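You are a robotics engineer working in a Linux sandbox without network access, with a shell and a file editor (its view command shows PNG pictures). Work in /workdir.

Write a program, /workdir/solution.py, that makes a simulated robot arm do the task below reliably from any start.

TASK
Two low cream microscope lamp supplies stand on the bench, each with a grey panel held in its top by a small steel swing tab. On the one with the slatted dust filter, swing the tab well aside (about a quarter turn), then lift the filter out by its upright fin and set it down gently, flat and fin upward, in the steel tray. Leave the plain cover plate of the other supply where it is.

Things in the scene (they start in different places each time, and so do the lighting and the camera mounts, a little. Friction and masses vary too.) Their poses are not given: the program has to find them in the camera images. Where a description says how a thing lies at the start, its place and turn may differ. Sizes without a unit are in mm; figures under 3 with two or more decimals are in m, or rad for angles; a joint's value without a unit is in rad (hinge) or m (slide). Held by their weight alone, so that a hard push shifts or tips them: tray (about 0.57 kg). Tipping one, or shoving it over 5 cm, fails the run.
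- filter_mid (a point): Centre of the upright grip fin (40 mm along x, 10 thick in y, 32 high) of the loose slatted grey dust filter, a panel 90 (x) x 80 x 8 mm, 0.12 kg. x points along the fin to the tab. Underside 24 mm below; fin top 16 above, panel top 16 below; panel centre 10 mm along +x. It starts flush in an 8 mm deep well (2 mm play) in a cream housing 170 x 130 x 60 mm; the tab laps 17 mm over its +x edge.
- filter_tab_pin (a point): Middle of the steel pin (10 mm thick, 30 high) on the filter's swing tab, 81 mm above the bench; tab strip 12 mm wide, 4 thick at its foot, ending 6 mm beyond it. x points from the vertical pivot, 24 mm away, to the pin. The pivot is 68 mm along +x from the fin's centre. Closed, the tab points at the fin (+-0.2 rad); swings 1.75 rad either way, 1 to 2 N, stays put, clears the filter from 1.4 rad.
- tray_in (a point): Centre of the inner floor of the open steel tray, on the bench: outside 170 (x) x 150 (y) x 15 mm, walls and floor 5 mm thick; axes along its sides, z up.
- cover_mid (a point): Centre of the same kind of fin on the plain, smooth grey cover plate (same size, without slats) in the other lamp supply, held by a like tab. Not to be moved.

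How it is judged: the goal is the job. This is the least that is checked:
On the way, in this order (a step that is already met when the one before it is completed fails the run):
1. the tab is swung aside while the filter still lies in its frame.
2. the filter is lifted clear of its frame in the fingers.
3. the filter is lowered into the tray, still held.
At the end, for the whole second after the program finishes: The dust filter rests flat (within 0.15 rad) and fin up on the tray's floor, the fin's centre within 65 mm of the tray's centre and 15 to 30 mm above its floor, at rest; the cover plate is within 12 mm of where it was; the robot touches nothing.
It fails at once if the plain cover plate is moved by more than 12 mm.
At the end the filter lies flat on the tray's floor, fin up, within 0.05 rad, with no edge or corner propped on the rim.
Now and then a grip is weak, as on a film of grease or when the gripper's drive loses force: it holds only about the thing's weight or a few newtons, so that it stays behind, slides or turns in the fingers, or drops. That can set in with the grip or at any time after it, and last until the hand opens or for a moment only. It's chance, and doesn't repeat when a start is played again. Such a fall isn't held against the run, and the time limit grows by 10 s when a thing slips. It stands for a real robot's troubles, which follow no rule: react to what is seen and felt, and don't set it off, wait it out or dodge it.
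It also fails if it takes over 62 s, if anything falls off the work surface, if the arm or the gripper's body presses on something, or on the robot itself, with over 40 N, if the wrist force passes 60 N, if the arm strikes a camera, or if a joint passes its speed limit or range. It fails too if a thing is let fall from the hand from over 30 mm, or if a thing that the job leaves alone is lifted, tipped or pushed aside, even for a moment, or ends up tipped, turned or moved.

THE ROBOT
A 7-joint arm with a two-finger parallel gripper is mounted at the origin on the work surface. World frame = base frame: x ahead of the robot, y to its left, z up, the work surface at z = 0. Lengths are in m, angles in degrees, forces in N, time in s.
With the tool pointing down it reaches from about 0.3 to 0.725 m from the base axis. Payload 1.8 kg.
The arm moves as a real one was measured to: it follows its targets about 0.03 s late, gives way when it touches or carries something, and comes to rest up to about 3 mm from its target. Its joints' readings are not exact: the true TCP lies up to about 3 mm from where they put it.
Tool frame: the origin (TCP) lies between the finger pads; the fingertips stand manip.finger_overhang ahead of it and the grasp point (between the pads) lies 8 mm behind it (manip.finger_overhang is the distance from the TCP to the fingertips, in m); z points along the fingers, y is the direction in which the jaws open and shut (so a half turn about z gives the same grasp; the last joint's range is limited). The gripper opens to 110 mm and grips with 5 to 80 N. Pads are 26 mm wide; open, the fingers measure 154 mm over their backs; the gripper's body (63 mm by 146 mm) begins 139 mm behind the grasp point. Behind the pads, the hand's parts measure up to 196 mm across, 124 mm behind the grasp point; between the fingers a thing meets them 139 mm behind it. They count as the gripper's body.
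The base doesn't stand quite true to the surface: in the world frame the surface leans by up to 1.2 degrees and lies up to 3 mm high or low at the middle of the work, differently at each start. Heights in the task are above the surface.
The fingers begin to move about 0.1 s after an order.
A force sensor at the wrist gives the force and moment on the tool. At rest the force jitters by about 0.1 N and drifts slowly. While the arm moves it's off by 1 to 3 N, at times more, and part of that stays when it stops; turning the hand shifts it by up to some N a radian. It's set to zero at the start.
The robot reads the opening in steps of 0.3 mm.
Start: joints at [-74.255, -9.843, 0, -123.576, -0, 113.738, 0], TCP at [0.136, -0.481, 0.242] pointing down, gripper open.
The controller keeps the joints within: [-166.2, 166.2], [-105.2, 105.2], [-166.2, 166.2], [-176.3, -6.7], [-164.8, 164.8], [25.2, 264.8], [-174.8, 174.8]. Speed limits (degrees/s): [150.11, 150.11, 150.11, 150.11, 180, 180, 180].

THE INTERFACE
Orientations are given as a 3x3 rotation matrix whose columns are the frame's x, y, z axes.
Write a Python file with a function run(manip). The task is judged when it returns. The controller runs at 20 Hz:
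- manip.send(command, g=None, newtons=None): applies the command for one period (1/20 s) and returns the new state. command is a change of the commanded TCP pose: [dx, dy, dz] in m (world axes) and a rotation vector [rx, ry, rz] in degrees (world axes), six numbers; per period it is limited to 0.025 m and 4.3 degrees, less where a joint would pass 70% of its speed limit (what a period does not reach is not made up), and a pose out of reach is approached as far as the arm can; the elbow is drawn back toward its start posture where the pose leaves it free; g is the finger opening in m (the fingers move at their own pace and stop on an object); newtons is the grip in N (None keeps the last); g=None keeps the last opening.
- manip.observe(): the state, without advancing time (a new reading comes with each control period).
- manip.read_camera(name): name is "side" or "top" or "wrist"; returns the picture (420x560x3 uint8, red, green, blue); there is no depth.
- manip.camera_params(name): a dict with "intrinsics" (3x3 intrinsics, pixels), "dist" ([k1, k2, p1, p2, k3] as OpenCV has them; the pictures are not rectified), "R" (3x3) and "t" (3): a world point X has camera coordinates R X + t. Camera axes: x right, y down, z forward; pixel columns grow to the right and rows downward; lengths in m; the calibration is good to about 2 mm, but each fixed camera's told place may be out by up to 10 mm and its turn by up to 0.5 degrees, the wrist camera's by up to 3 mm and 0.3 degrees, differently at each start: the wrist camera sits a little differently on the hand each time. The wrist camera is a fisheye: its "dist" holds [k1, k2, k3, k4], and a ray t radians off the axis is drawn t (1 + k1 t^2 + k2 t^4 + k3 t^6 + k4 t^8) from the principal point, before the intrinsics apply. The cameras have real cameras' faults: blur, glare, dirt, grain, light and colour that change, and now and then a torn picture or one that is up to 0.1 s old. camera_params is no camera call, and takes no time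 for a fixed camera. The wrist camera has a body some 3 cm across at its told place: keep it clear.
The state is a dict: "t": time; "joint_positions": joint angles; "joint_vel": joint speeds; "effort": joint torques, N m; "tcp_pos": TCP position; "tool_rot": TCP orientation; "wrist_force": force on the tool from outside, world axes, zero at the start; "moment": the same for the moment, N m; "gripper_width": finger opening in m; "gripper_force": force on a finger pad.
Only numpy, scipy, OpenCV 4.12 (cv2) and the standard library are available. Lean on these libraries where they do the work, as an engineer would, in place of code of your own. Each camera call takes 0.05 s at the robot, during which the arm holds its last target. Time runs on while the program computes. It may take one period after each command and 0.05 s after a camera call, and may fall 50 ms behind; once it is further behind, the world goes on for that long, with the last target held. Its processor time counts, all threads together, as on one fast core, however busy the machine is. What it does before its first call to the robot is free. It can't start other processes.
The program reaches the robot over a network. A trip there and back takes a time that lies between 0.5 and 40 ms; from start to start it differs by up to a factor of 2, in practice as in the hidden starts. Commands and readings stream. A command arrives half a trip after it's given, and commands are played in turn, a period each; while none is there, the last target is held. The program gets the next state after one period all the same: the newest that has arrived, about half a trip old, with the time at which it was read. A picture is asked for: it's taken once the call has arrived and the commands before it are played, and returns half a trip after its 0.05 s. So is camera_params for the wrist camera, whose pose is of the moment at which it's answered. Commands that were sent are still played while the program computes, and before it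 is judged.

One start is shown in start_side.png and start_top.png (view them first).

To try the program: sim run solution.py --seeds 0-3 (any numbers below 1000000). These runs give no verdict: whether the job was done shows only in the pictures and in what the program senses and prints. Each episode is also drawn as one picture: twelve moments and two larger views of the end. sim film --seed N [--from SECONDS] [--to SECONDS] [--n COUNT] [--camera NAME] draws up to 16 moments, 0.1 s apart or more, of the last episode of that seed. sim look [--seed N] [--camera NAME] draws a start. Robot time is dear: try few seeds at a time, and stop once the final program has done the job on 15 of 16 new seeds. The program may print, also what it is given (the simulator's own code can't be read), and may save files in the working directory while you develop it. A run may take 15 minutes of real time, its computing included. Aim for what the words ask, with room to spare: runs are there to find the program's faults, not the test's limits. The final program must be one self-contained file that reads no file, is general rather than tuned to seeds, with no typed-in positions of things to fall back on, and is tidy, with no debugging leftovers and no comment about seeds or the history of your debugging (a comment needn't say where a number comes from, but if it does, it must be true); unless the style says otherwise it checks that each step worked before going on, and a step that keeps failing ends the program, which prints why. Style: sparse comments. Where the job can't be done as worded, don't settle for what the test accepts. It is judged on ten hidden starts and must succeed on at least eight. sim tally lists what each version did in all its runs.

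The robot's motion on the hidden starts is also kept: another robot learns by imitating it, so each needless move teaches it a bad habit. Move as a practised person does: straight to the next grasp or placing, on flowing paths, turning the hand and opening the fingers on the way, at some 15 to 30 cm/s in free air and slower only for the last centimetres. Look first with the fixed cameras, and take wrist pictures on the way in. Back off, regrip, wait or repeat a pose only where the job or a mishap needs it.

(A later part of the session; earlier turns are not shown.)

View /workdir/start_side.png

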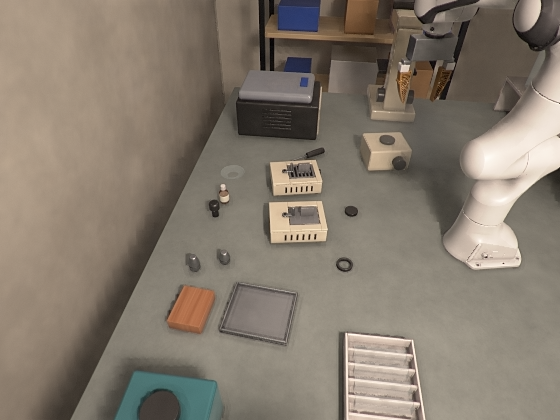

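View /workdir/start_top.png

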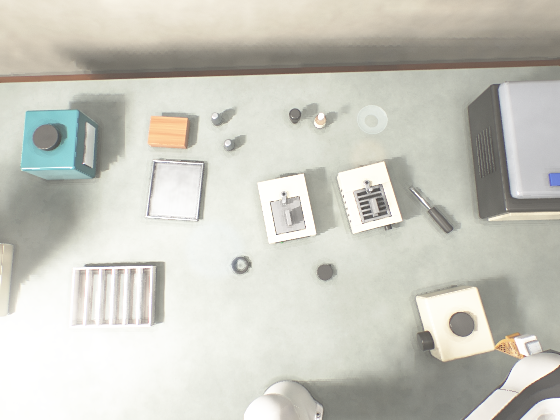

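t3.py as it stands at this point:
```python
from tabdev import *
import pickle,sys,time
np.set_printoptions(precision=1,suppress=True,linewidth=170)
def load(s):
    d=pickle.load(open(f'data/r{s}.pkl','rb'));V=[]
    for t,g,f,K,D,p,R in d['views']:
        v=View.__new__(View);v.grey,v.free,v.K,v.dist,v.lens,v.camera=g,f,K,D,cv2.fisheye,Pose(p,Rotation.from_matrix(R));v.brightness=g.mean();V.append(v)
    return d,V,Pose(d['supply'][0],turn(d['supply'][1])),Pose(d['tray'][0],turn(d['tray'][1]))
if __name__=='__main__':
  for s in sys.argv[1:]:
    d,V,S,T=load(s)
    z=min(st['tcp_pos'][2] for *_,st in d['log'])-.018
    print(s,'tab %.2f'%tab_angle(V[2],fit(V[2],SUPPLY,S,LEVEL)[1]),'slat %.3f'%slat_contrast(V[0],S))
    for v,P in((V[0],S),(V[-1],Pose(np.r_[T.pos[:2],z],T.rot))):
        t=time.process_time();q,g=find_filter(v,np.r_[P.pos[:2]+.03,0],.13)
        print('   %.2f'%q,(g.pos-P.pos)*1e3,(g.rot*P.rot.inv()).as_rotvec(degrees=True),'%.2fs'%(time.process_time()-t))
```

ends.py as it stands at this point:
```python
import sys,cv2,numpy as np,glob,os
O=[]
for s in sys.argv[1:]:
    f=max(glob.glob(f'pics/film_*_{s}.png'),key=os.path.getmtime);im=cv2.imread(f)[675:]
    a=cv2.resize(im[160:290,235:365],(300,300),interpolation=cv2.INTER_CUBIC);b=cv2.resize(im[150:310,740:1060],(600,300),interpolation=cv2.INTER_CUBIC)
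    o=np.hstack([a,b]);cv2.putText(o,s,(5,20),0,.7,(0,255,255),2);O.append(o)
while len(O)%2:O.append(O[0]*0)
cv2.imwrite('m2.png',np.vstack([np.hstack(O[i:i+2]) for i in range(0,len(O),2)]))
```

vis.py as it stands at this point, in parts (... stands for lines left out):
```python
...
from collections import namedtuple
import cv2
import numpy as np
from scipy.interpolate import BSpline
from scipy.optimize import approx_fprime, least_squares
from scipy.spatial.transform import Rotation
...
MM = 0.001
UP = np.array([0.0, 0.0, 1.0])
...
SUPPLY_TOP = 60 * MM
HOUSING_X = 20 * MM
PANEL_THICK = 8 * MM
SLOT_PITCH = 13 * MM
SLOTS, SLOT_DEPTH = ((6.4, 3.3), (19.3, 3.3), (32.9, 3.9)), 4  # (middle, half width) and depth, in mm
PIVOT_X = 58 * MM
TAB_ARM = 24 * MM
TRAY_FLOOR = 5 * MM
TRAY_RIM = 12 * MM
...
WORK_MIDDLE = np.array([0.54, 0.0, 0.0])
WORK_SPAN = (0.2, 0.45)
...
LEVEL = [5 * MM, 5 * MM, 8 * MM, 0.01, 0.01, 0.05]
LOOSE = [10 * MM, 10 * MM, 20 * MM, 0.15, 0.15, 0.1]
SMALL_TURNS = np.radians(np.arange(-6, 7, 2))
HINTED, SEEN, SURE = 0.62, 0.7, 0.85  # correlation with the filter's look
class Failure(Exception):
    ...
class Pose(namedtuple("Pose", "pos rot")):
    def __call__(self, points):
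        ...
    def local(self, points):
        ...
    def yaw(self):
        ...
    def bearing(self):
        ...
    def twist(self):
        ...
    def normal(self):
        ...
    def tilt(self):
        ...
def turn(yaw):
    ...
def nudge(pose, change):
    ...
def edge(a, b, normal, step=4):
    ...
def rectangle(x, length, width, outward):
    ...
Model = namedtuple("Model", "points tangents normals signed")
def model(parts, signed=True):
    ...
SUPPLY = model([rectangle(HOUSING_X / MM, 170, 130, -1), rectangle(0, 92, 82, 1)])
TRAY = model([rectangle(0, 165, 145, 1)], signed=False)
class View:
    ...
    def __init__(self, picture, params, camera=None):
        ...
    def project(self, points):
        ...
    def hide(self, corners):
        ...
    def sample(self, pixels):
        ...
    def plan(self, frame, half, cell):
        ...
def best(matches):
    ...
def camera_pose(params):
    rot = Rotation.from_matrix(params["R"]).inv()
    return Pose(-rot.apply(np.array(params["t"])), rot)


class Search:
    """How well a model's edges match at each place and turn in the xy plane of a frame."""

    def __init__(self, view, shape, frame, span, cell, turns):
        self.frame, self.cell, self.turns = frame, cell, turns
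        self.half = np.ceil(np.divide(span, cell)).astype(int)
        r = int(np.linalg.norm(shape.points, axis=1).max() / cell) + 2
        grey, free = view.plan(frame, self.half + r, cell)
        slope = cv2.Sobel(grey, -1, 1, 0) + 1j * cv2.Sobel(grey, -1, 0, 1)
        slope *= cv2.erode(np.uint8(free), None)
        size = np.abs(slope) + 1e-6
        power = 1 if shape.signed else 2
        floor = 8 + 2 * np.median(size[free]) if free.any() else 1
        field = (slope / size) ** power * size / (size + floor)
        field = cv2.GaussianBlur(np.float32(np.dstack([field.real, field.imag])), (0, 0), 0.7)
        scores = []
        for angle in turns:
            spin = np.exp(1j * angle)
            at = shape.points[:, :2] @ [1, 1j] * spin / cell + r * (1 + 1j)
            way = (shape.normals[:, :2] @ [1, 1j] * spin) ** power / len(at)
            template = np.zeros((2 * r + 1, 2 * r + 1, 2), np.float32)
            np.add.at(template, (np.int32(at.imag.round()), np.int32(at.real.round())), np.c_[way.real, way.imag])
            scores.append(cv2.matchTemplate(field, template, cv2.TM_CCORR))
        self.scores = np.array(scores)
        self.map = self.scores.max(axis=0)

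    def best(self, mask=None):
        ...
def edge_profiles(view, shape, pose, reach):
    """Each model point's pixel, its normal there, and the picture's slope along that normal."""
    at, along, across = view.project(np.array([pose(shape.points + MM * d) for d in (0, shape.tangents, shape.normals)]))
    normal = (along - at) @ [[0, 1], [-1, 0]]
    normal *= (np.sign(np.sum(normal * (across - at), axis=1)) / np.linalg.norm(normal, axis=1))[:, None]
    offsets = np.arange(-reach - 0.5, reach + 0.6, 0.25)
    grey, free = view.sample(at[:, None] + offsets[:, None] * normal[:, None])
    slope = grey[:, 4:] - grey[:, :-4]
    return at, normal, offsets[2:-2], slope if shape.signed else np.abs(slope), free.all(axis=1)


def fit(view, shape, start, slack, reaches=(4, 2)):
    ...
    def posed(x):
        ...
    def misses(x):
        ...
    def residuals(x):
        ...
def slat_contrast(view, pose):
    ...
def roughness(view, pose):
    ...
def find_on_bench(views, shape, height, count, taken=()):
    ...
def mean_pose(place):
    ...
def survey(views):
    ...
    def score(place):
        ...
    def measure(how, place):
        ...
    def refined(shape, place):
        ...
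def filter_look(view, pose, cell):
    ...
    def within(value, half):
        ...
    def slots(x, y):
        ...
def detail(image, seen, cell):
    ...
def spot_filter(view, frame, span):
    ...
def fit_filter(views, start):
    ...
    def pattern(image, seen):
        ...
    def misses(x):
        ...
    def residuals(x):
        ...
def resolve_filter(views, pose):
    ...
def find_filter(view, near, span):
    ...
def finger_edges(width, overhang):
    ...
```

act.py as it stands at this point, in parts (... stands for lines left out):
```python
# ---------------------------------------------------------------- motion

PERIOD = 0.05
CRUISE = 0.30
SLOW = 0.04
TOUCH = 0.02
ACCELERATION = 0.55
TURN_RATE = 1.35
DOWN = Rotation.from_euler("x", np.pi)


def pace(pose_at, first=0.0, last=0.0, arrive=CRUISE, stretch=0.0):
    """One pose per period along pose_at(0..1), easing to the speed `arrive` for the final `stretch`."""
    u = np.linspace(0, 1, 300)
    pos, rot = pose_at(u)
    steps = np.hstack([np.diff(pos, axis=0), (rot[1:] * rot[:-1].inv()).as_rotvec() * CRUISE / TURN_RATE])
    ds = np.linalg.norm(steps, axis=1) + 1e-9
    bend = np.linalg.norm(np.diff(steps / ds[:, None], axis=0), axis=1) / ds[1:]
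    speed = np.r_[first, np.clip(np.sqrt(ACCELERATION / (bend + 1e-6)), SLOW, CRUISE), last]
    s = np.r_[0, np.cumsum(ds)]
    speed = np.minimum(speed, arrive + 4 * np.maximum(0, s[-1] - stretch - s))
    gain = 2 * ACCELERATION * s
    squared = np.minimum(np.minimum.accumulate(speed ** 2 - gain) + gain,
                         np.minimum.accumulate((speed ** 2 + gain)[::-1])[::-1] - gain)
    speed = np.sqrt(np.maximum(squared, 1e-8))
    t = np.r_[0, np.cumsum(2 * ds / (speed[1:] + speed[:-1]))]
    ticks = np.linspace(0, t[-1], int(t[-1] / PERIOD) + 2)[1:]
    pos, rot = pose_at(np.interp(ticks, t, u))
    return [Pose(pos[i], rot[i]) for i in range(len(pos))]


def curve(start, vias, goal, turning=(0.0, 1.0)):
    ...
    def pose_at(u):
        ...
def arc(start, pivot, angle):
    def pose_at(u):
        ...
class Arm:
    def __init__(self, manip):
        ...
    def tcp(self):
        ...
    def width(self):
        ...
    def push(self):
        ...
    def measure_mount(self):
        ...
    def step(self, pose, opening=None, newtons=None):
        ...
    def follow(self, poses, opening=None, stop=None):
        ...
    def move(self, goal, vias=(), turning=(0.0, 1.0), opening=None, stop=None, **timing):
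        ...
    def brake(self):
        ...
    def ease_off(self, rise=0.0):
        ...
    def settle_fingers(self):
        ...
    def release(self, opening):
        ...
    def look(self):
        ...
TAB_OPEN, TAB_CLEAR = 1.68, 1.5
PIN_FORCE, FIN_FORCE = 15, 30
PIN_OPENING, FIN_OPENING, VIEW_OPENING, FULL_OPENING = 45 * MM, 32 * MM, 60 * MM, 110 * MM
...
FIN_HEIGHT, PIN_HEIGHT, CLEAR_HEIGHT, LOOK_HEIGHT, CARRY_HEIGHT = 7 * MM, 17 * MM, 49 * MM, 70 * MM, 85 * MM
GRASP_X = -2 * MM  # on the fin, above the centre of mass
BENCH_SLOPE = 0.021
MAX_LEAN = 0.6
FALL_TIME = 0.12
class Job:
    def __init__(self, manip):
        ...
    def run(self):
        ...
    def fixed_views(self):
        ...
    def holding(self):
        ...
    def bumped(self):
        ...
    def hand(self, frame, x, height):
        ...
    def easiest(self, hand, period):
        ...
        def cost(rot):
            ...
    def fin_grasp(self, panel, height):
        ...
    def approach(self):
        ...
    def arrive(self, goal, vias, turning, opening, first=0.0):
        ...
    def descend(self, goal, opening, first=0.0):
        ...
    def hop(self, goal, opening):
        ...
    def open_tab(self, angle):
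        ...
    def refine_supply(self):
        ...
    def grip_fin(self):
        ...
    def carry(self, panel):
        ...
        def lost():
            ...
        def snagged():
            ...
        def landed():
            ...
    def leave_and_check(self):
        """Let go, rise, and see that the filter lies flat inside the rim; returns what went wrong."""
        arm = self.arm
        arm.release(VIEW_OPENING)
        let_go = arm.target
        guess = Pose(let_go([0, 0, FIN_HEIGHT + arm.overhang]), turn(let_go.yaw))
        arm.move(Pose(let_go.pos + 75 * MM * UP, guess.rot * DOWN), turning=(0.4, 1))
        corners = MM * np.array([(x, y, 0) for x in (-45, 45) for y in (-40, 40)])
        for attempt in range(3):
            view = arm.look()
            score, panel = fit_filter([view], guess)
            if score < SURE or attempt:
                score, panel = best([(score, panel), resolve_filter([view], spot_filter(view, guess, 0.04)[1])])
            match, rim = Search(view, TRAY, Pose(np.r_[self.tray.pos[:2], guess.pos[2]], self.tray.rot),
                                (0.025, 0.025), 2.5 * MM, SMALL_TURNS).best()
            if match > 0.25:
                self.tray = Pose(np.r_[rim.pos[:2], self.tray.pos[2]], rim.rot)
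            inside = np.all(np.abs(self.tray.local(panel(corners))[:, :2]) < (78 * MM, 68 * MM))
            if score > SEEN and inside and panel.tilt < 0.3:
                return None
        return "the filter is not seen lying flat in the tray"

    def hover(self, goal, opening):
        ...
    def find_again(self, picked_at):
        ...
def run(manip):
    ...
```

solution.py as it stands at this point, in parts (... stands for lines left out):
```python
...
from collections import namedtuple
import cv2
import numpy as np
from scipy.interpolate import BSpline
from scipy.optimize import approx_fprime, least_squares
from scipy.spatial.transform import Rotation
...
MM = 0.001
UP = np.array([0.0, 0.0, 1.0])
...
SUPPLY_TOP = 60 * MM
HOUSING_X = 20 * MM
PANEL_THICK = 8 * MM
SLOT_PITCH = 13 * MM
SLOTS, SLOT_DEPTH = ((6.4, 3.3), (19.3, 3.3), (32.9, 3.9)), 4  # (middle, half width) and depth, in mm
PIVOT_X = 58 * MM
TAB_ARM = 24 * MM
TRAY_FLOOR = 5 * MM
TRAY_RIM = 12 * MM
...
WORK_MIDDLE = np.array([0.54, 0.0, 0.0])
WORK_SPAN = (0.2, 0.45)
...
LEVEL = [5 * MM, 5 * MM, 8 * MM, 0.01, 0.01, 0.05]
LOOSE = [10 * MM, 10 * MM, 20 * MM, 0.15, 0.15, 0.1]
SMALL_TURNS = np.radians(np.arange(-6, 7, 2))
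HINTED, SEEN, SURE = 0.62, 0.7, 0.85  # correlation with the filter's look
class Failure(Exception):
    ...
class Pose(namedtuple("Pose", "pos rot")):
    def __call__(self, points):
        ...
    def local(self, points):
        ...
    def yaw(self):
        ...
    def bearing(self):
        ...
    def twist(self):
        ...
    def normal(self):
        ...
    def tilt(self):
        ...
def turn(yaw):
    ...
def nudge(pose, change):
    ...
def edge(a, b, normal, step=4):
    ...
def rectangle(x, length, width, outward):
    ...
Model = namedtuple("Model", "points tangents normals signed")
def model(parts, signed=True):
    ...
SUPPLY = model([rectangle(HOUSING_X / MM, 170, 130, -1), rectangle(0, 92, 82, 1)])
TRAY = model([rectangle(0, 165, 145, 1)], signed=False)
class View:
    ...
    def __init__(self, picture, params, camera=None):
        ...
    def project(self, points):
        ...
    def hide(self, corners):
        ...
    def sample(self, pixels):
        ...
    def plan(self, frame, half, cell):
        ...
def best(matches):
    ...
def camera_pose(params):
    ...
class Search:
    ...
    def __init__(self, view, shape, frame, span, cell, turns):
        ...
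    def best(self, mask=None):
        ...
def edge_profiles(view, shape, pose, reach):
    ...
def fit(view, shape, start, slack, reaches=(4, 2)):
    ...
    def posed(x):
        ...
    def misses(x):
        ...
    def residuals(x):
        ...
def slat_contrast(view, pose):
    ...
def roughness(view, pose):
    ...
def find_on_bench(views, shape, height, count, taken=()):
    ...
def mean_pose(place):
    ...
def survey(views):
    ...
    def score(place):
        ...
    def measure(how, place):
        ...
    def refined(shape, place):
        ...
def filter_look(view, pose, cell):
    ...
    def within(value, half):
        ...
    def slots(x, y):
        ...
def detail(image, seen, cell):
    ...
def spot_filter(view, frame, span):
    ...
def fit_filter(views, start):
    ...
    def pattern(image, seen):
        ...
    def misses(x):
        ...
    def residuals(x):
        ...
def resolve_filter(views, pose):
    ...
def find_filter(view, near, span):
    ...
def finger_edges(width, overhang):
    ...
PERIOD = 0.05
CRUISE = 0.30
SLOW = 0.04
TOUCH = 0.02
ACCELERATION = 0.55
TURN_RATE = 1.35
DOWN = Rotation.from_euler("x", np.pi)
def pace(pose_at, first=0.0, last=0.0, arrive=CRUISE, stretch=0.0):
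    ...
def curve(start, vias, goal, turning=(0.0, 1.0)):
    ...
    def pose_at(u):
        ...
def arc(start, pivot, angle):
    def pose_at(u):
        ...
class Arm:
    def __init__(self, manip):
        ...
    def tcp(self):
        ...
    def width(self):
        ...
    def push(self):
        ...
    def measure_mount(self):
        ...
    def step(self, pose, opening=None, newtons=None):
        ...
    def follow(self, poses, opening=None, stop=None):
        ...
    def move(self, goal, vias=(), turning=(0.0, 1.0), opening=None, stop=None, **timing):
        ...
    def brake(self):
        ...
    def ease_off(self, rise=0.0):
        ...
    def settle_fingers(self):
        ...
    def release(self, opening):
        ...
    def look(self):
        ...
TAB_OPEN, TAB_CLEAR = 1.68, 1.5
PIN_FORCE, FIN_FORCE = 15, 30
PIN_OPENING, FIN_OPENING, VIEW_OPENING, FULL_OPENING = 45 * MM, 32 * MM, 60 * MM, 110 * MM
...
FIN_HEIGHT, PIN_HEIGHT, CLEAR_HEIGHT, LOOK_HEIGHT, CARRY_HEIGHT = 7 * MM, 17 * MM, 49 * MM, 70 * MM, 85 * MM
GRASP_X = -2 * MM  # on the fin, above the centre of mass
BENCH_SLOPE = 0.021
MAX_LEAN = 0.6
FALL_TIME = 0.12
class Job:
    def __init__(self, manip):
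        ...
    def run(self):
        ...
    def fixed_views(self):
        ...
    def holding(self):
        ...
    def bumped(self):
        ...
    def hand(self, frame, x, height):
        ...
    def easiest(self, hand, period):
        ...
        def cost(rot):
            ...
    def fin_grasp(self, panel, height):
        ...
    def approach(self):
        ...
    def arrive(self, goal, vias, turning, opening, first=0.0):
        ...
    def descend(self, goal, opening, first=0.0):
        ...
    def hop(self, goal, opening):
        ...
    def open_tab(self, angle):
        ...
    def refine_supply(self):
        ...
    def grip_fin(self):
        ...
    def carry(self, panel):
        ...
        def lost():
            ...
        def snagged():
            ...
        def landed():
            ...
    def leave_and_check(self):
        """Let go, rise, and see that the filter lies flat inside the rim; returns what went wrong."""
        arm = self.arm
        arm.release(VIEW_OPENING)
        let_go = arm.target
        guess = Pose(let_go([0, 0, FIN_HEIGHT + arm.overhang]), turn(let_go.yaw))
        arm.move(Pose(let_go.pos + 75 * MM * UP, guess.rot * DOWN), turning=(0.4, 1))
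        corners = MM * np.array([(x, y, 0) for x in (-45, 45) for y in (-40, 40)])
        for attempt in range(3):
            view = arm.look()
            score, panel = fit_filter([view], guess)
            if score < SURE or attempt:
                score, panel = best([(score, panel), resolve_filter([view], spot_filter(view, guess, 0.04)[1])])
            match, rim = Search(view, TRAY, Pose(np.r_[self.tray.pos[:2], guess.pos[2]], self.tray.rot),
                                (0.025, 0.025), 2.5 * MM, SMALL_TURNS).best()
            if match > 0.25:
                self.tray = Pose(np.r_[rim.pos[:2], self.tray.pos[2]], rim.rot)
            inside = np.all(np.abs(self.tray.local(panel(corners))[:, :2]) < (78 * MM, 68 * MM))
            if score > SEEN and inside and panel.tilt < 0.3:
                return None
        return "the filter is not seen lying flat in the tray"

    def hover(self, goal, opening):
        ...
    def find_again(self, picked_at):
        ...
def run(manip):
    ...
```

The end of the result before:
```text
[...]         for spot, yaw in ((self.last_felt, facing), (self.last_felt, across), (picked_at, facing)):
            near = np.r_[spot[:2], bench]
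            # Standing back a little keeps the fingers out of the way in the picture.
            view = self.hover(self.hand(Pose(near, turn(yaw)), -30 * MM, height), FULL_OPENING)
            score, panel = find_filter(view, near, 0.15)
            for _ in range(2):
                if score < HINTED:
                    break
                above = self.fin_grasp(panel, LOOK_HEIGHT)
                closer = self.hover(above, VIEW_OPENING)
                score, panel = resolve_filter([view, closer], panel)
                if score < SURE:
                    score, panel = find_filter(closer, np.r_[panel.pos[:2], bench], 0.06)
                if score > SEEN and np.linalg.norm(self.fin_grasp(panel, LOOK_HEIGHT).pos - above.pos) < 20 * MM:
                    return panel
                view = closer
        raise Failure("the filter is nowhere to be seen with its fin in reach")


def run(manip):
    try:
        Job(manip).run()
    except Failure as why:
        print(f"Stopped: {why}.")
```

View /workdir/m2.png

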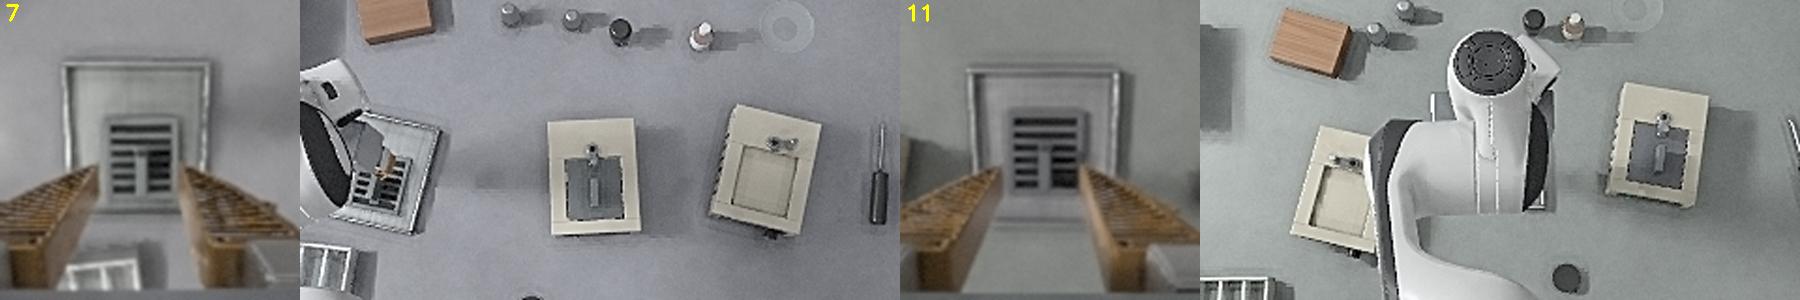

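```bash
cd /workdir; cat > t7.py <<'E'
from t3 import *
O=[]
for s in (1,3,4,5,6,7,8,9,10,11):
    d,V,S,T=load(s);F=[View([im for n,im,_ in d['pics'] if n==c][0],d['par'][c]) for c in('top','side')]
    out=[]
    for v in F:
        a=Search(v,SUPPLY,Pose(np.r_[S.pos[:2],.06],S.rot),(.03,.03),.002,SMALL_TURNS).best()[1]
        b=Search(v,TRAY,Pose(np.r_[T.pos[:2],.012],T.rot),(.03,.03),.002,SMALL_TURNS).best()[1]
        out+=[(a.pos-S.pos)[:2]*1e3,(b.pos-T.pos)[:2]*1e3,'|']
    z=min(st['tcp_pos'][2] for *_,st in d['log'][-60:])-.018
    sc,w=Search(V[0],TRAY,Pose(T.pos+.008*UP,T.rot),(.03,.03),.0025,SMALL_TURNS).best()
    print(s,*out,'aim',(d['log'][-1][-1]['tcp_pos']-T.pos)[:2]*1e3,'hover %.2f'%sc,(w.pos-T.pos)[:2]*1e3)
    g,_=V[-1].plan(Pose(np.r_[T.pos[:2],z],T.rot),(180,180),.0006);im=cv2.cvtColor(cv2.normalize(g,None,0,255,cv2.NORM_MINMAX).astype('u1'),cv2.COLOR_GRAY2BGR)
    cv2.rectangle(im,(180-142,180-125),(180+142,180+125),(0,0,255));O.append(im)
cv2.imwrite('m.png',np.vstack([np.hstack(O[:5]),np.hstack(O[5:])]))
E
python3 t7.py
```

View /workdir/m.png

```text
1 [-7.5 14.7] [-6.3 15.9] | [-0.4  1.9] [-0.2 12. ] | aim [0.2 3.5] hover 0.68 [-0.1  5. ]
3 [ 2.2 -3.9] [-6. -4.] | [1.9 2.1] [-2.  8.] | aim [-7.1  0.9] hover 0.61 [-7.5  0. ]
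4 [-3.9  0.8] [-18.   4.] | [0.8 3.9] [ 0. 14.] | aim [-7.2  4.5] hover 0.49 [ -2.5 -15. ]
5 [-1.5  4.2] [-7.7  3. ] | [ 1.5 13.9] [-14.7  11.9] | aim [-12.6  -2.6] hover 0.62 [-9.9  1.2]
6 [ 1.9 -2.1] [-17.8   9. ] | [2.2 3.9] [ 0.5 20.4] | aim [-6.2  4.8] hover 0.48 [-10.   13.5]
7 [0.3 2. ] [-13.1   9.4] | [ 5.6 11.4] [-8.7 13. ] | aim [-14.    2.4] hover 0.51 [-6.7  8.2]
8 [ 2.3 -1.7] [-8.7 11.1] | [-4.8 -8.8] [-15.1   7.9] | aim [-10.7  13.5] hover 0.52 [ 4.9 19.5]
9 [11.3  5.7] [ 0.1 10.2] | [ 5.9 29.1] [-7.2 24. ] | aim [-10.   -1.7] hover 0.58 [-8.9 -5.8]
10 [0.7 3.9] [-13.7   5. ] | [ 1.5 20. ] [-16.6  21.2] | aim [-12.2  -0.6] hover 0.56 [-17.5   1.2]
11 [-12.1   0.9] [-16.   2.] | [8.7 2. ] [12.  6.] | aim [-7.4  2. ] hover 0.65 [ 2.5 -2.5]
```

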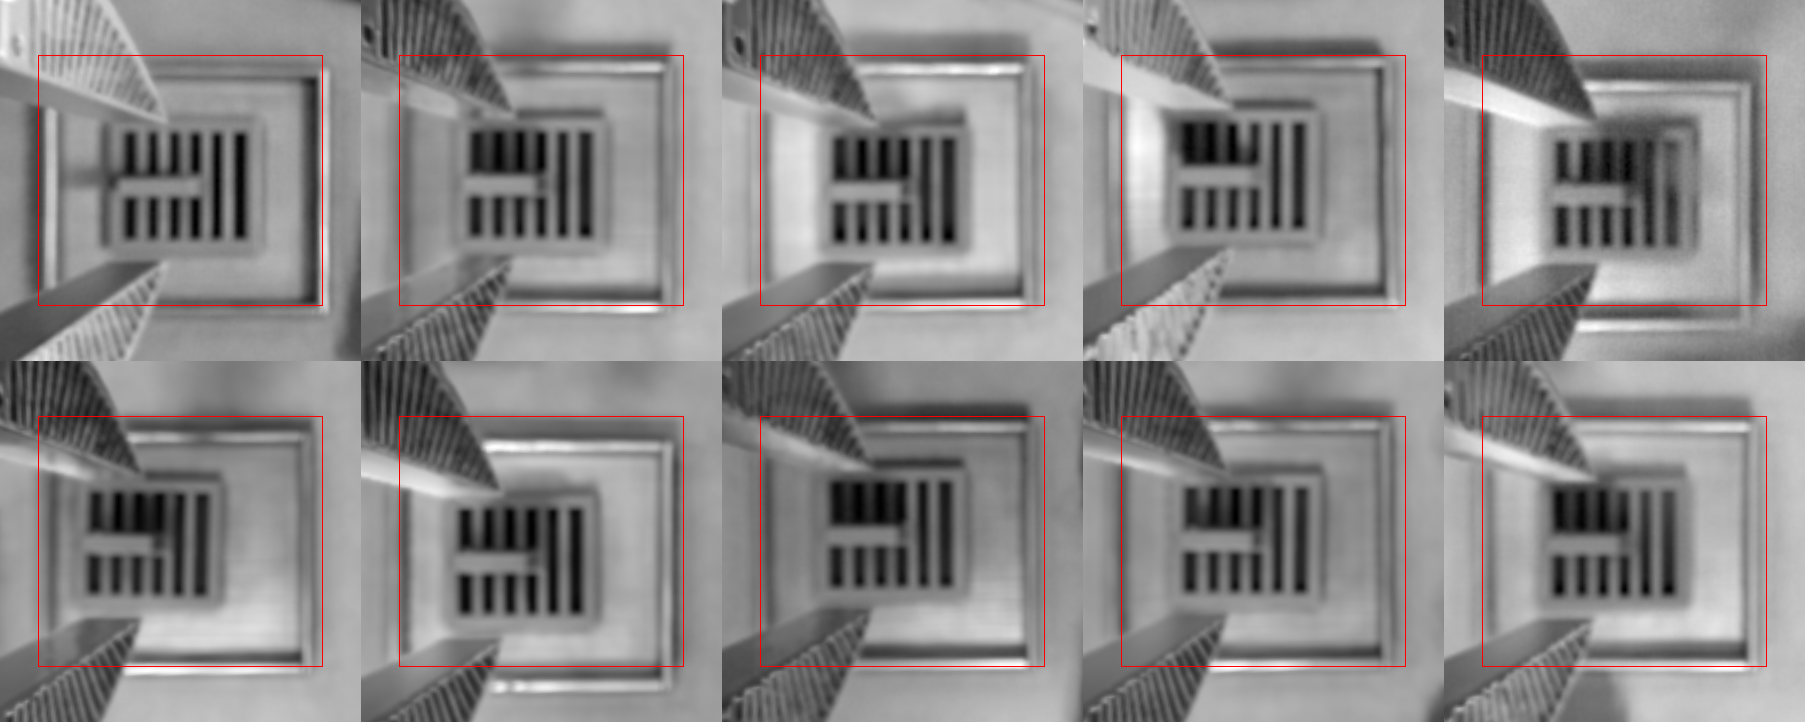

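```bash
cd /workdir; python3 - <<'E'
def rep(a,b):
    global s
    assert s.count(a)==1,a
    s=s.replace(a,b)
s=open('vis.py').read()
rep("span, cell, turns):\n        self.frame","span, cell, turns, faint=8):\n        self.frame")
rep("floor = 8 + 2 * np.median(size[free]) if free.any() else 1","floor = faint + 2 * np.median(size[free]) if free.any() else 1  # slopes below this count little")
rep("""    at, along, across = view.project(np.array([pose(shape.points + MM * d) for d in (0, shape.tangents, shape.normals)]))
""","""    points = [pose(shape.points + MM * way) for way in (0, shape.tangents, shape.normals)]
    at, along, across = view.project(np.array(points))
""")
open('vis.py','w').write(s)
s=open('act.py').read()
rep("(0.025, 0.025), 2.5 * MM, SMALL_TURNS).best()\n            if match > 0.25:","(0.025, 0.025), 2 * MM, SMALL_TURNS, faint=view.brightness).best()\n            if match > 0.1:")
rep("""    steps = np.hstack([np.diff(pos, axis=0), (rot[1:] * rot[:-1].inv()).as_rotvec() * CRUISE / TURN_RATE])""","""    steps = np.hstack([np.diff(pos, axis=0), (rot[1:] * rot[:-1].inv()).as_rotvec() * CRUISE / TURN_RATES])""")
rep("TURN_RATE = 1.35","TURN_RATES = np.array([0.55, 0.55, 1.35])")
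open('act.py','w').write(s)
s=open('t7.py').read()
rep("    g,_=V[-1].plan","    sc,T=Search(V[-1],TRAY,Pose(np.r_[T.pos[:2],z],T.rot),(.025,.025),.002,SMALL_TURNS,V[-1].brightness).best();print('     %.2f'%sc,(d['log'][-1][-1]['tcp_pos']-T.pos)[:2]*1e3)\n    g,_=V[-1].plan")
open('t7.py','w').write(s)
E
python3 t7.py | grep '^   '
```

View /workdir/m.png

```text
     0.28 [0.2 3.5]
     0.24 [-7.1  0.9]
     0.23 [-5.2  2.5]
     0.27 [-12.4  -0.6]
     0.31 [ 1.8 -6. ]
     0.28 [-14.7  -3.5]
     0.35 [-8.2  1.1]
     0.24 [-11.9  -1.3]
     0.28 [-10.2  -0.7]
     0.25 [-5.4  2. ]
```

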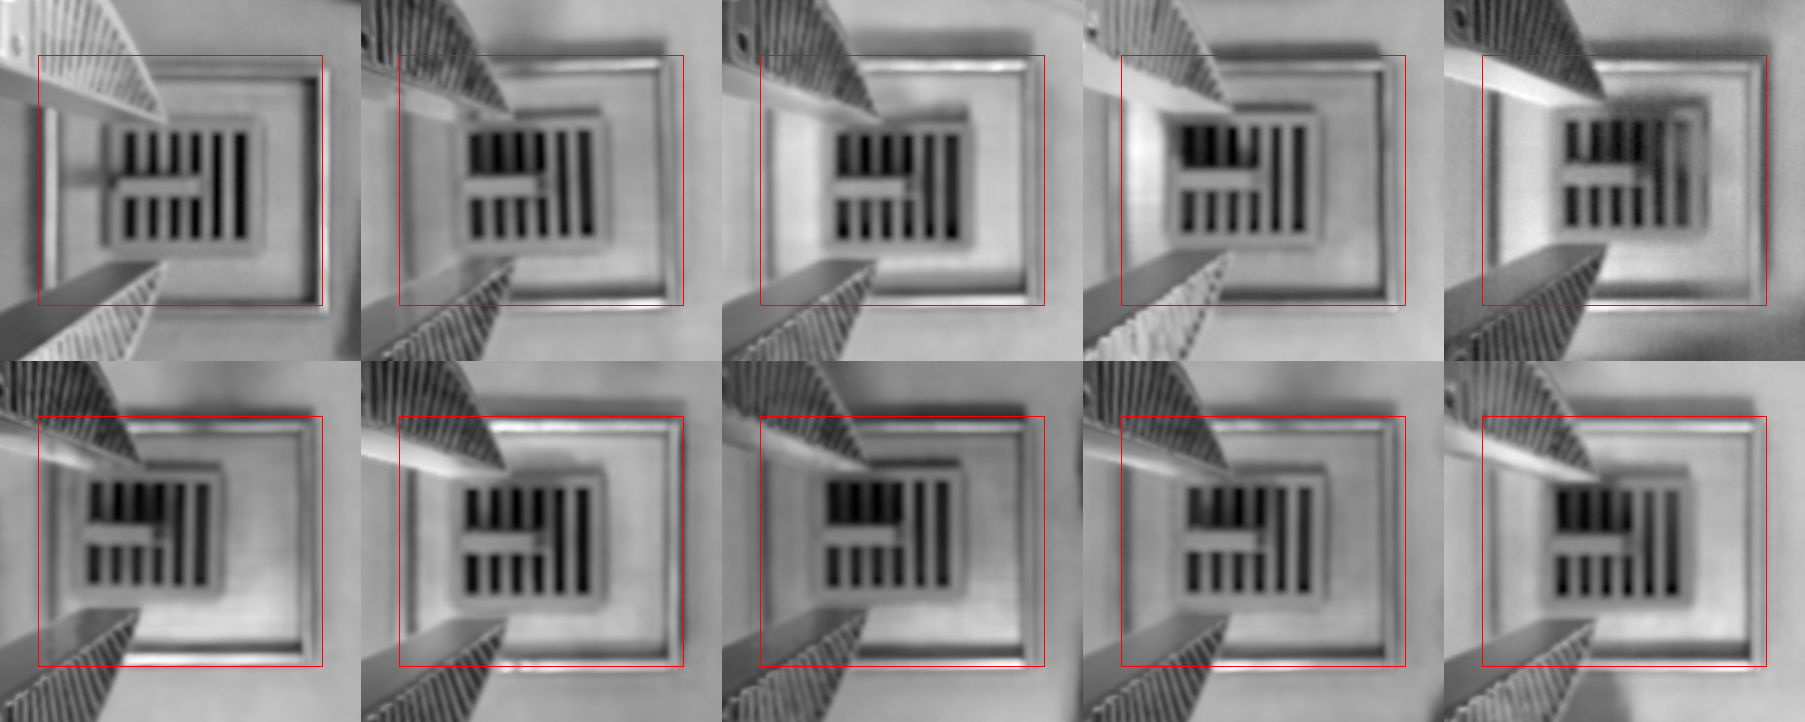

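```bash
cd /workdir; sed -i 's/(78 \* MM, 68 \* MM)/(75 * MM, 66 * MM)/' act.py; cat vis.py act.py > solution.py; md5sum solution.py; sim run solution.py --seeds 100-107 | grep -v drawn; python3 ends.py $(seq 100 107)
```

View /workdir/m2.png

```text
7e4e8e5f5d00ef338cb8385fefe213a7  solution.py
seed 100: ran (14.19 s, 0.26 s of it while the program computed)
  peaks (forces smoothed over 0.04 s; joint_speed as a share of its limit): {'wrist_N': 4.31, 'joint_speed': 0.43}
  printed:
    Done: the filter lies in the tray.
seed 101: ran (15.68 s, 0.27 s of it while the program computed)
  peaks (forces smoothed over 0.04 s; joint_speed as a share of its limit): {'wrist_N': 3.16, 'joint_speed': 0.42}
  printed:
    Done: the filter lies in the tray.
seed 102: ran (14.49 s, 0.23 s of it while the program computed)
  peaks (forces smoothed over 0.04 s; joint_speed as a share of its limit): {'wrist_N': 3.08, 'joint_speed': 0.44}
  printed:
    Done: the filter lies in the tray.
seed 103: ran (14.72 s, 0.26 s of it while the program computed)
  peaks (forces smoothed over 0.04 s; joint_speed as a share of its limit): {'wrist_N': 4.89, 'joint_speed': 0.42}
  printed:
    Done: the filter lies in the tray.
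seed 104: ran (15.27 s, 0.19 s of it while the program computed)
  peaks (forces smoothed over 0.04 s; joint_speed as a share of its limit): {'wrist_N': 3.02, 'joint_speed': 0.41}
  printed:
    Done: the filter lies in the tray.
seed 105: ran (15.05 s, 0.47 s of it while the program computed)
  peaks (forces smoothed over 0.04 s; joint_speed as a share of its limit): {'wrist_N': 4.36, 'joint_speed': 0.44}
  printed:
    Done: the filter lies in the tray.
seed 106: ran (14.3 s, 0.53 s of it while the program computed)
  peaks (forces smoothed over 0.04 s; joint_speed as a share of its limit): {'wrist_N': 3.25, 'joint_speed': 0.43}
  printed:
    Done: the filter lies in the tray.
seed 107: ran (15.76 s, 0.31 s of it while the program computed)
  peaks (forces smoothed over 0.04 s; joint_speed as a share of its limit): {'wrist_N': 3.54, 'joint_speed': 0.43}
  printed:
    Done: the filter lies in the tray.
8 run
```

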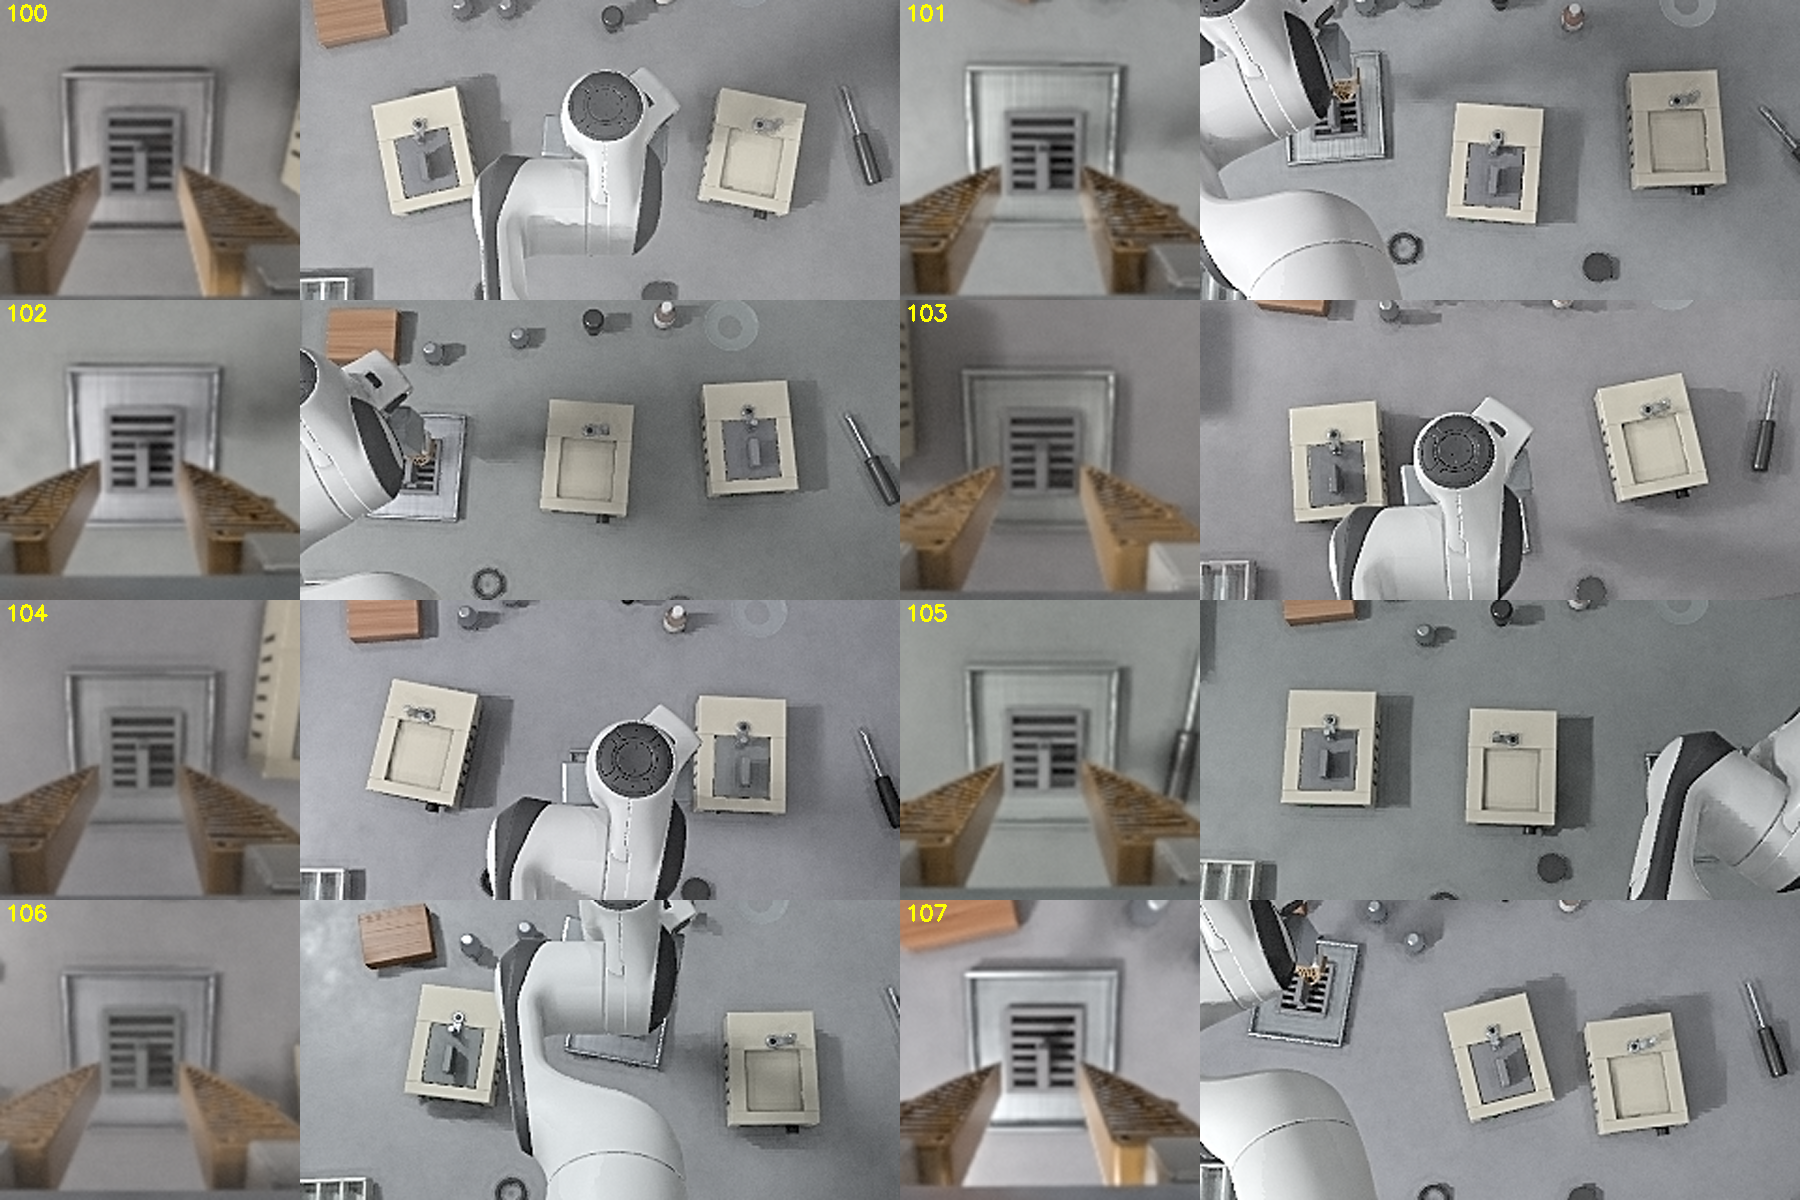

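```bash
cd /workdir; sim run solution.py --seeds 108-115 | grep -v drawn; python3 ends.py $(seq 108 115); md5sum solution.py; sim tally | tail -15
```

View /workdir/m2.png

```text
seed 108: ran (18.97 s, 0.64 s of it while the program computed)
  peaks (forces smoothed over 0.04 s; joint_speed as a share of its limit): {'wrist_N': 3.4, 'joint_speed': 0.43}
  printed:
    At 9.5 s the filter slipped out of the fingers.
    Done: the filter lies in the tray.
seed 109: ran (14.37 s, 0.14 s of it while the program computed)
  peaks (forces smoothed over 0.04 s; joint_speed as a share of its limit): {'wrist_N': 2.75, 'joint_speed': 0.43}
  printed:
    Done: the filter lies in the tray.
seed 110: ran (14.15 s, 0.3 s of it while the program computed)
  peaks (forces smoothed over 0.04 s; joint_speed as a share of its limit): {'wrist_N': 3.27, 'joint_speed': 0.43}
  printed:
    Done: the filter lies in the tray.
seed 111: ran (14.47 s, 0.16 s of it while the program computed)
  peaks (forces smoothed over 0.04 s; joint_speed as a share of its limit): {'wrist_N': 4.24, 'joint_speed': 0.43}
  printed:
    Done: the filter lies in the tray.
seed 112: ran (15.3 s, 0.23 s of it while the program computed)
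  peaks (forces smoothed over 0.04 s; joint_speed as a share of its limit): {'wrist_N': 3.18, 'joint_speed': 0.42}
  printed:
    Done: the filter lies in the tray.
seed 113: ran (14.53 s, 0.28 s of it while the program computed)
  peaks (forces smoothed over 0.04 s; joint_speed as a share of its limit): {'wrist_N': 2.93, 'joint_speed': 0.44}
  printed:
    Done: the filter lies in the tray.
seed 114: ran (14.78 s, 0.2 s of it while the program computed)
  peaks (forces smoothed over 0.04 s; joint_speed as a share of its limit): {'wrist_N': 3.47, 'joint_speed': 0.43}
  printed:
    Done: the filter lies in the tray.
seed 115: ran (14.92 s, 0.33 s of it while the program computed)
  peaks (forces smoothed over 0.04 s; joint_speed as a share of its limit): {'wrist_N': 4.08, 'joint_speed': 0.44}
  printed:
    Done: the filter lies in the tray.
8 run
7e4e8e5f5d00ef338cb8385fefe213a7  solution.py
version 1, probe0.py: 16 runs, on seeds 0-15; peak wrist force 0 N, highest fall 0 mm, largest shift of a thing to be left alone 0 mm
version 2, probe1.py: 1 runs, on seeds 0; peak wrist force 2 N, highest fall 0 mm, largest shift of a thing to be left alone 0 mm
version 3, dev.py: 3 runs, on seeds 0-2; peak wrist force 9 N, highest fall 0 mm, largest shift of a thing to be left alone 0 mm
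version 4, dev.py: 8 runs, on seeds 3-10; peak wrist force 4 N, highest fall 0 mm, largest shift of a thing to be left alone 0 mm
version 5, dev.py: 6 runs, on seeds 3-8; peak wrist force 5 N, highest fall 94 mm, largest shift of a thing to be left alone 0 mm
version 6, dev.py: 6 runs, on seeds 0-5; peak wrist force 13 N, highest fall 56 mm, largest shift of a thing to be left alone 0 mm
version 7, dev.py: 4 runs, on seeds 1,9-11; peak wrist force 57 N, highest fall 97 mm, largest shift of a thing to be left alone 0 mm
version 8, dev.py: 2 runs, on seeds 7,11; peak wrist force 13 N, highest fall 17 mm, largest shift of a thing to be left alone 0 mm
version 9, solution.py as it stands: 16 runs, on seeds 100-115; peak wrist force 5 N, highest fall 0 mm, largest shift of a thing to be left alone 0 mm
```

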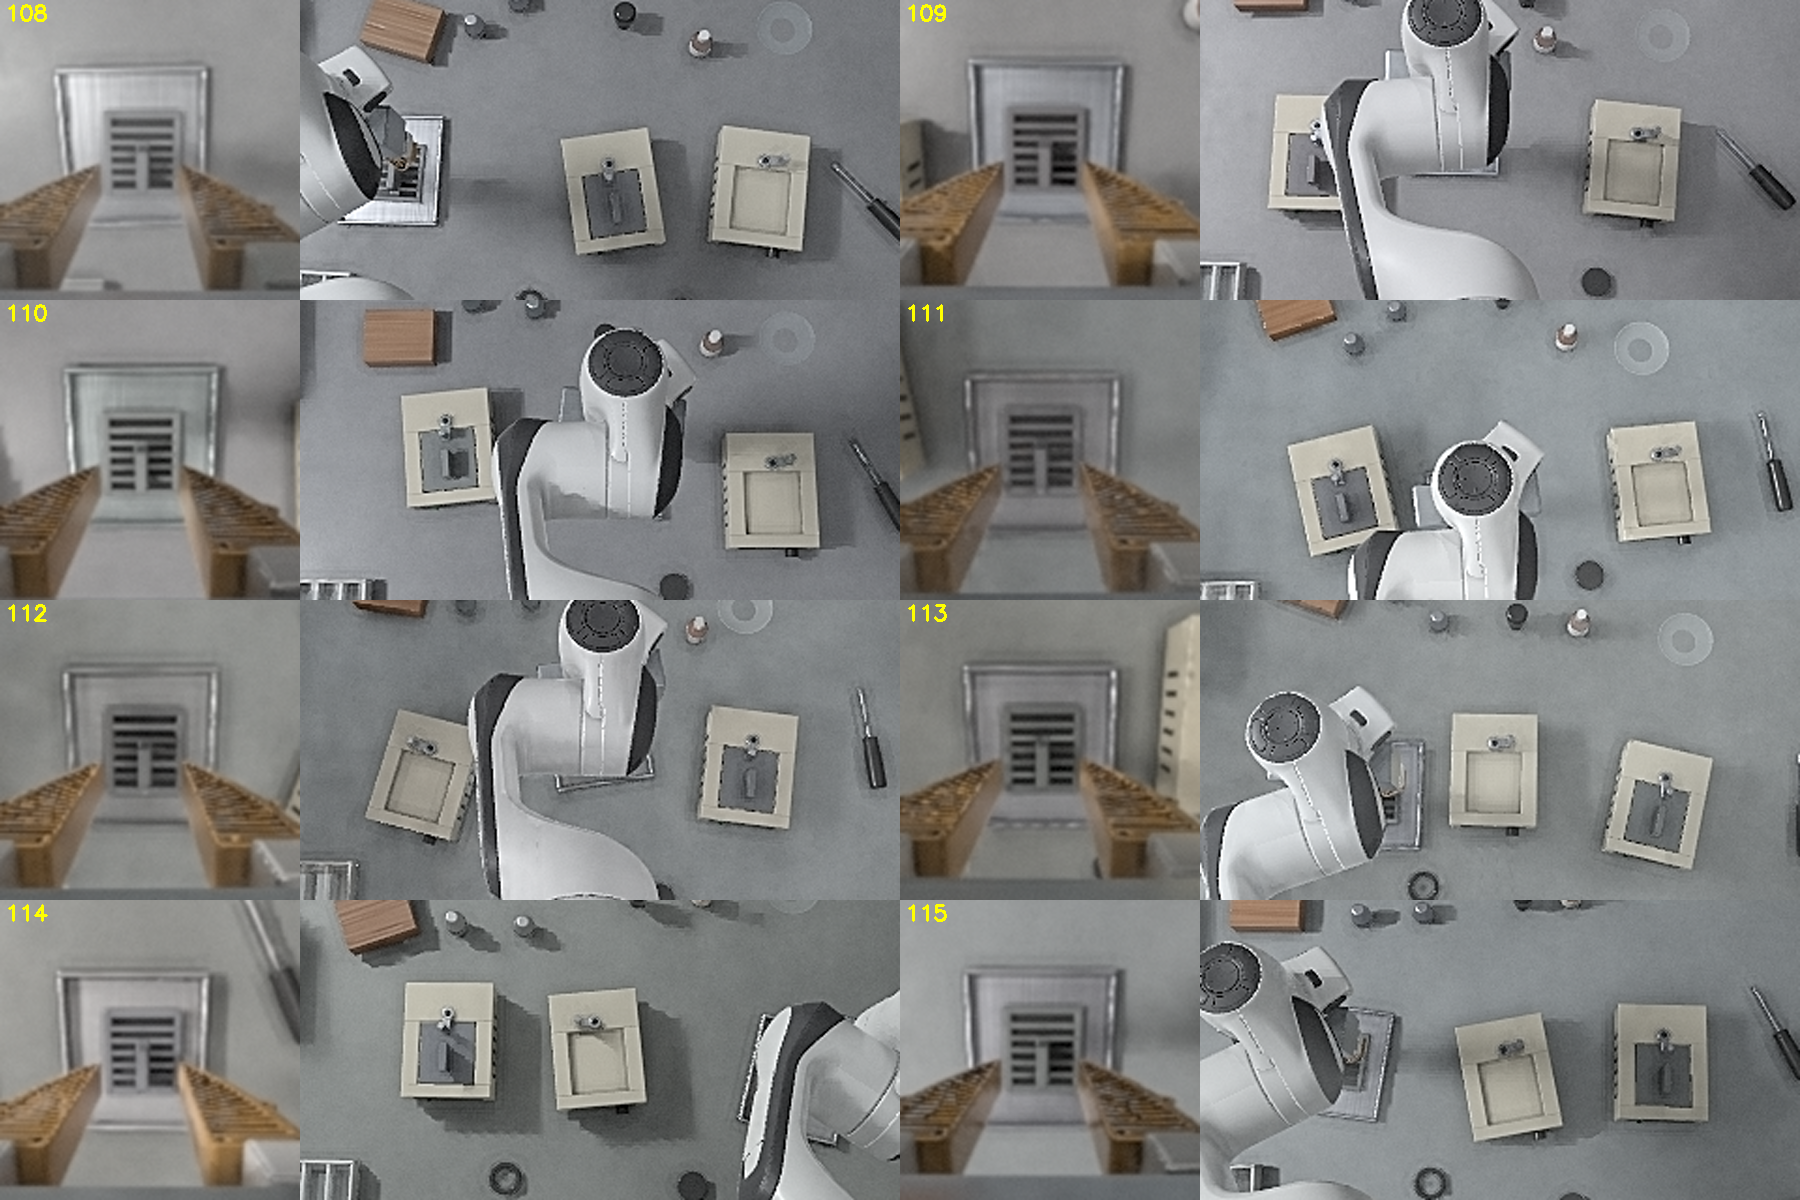

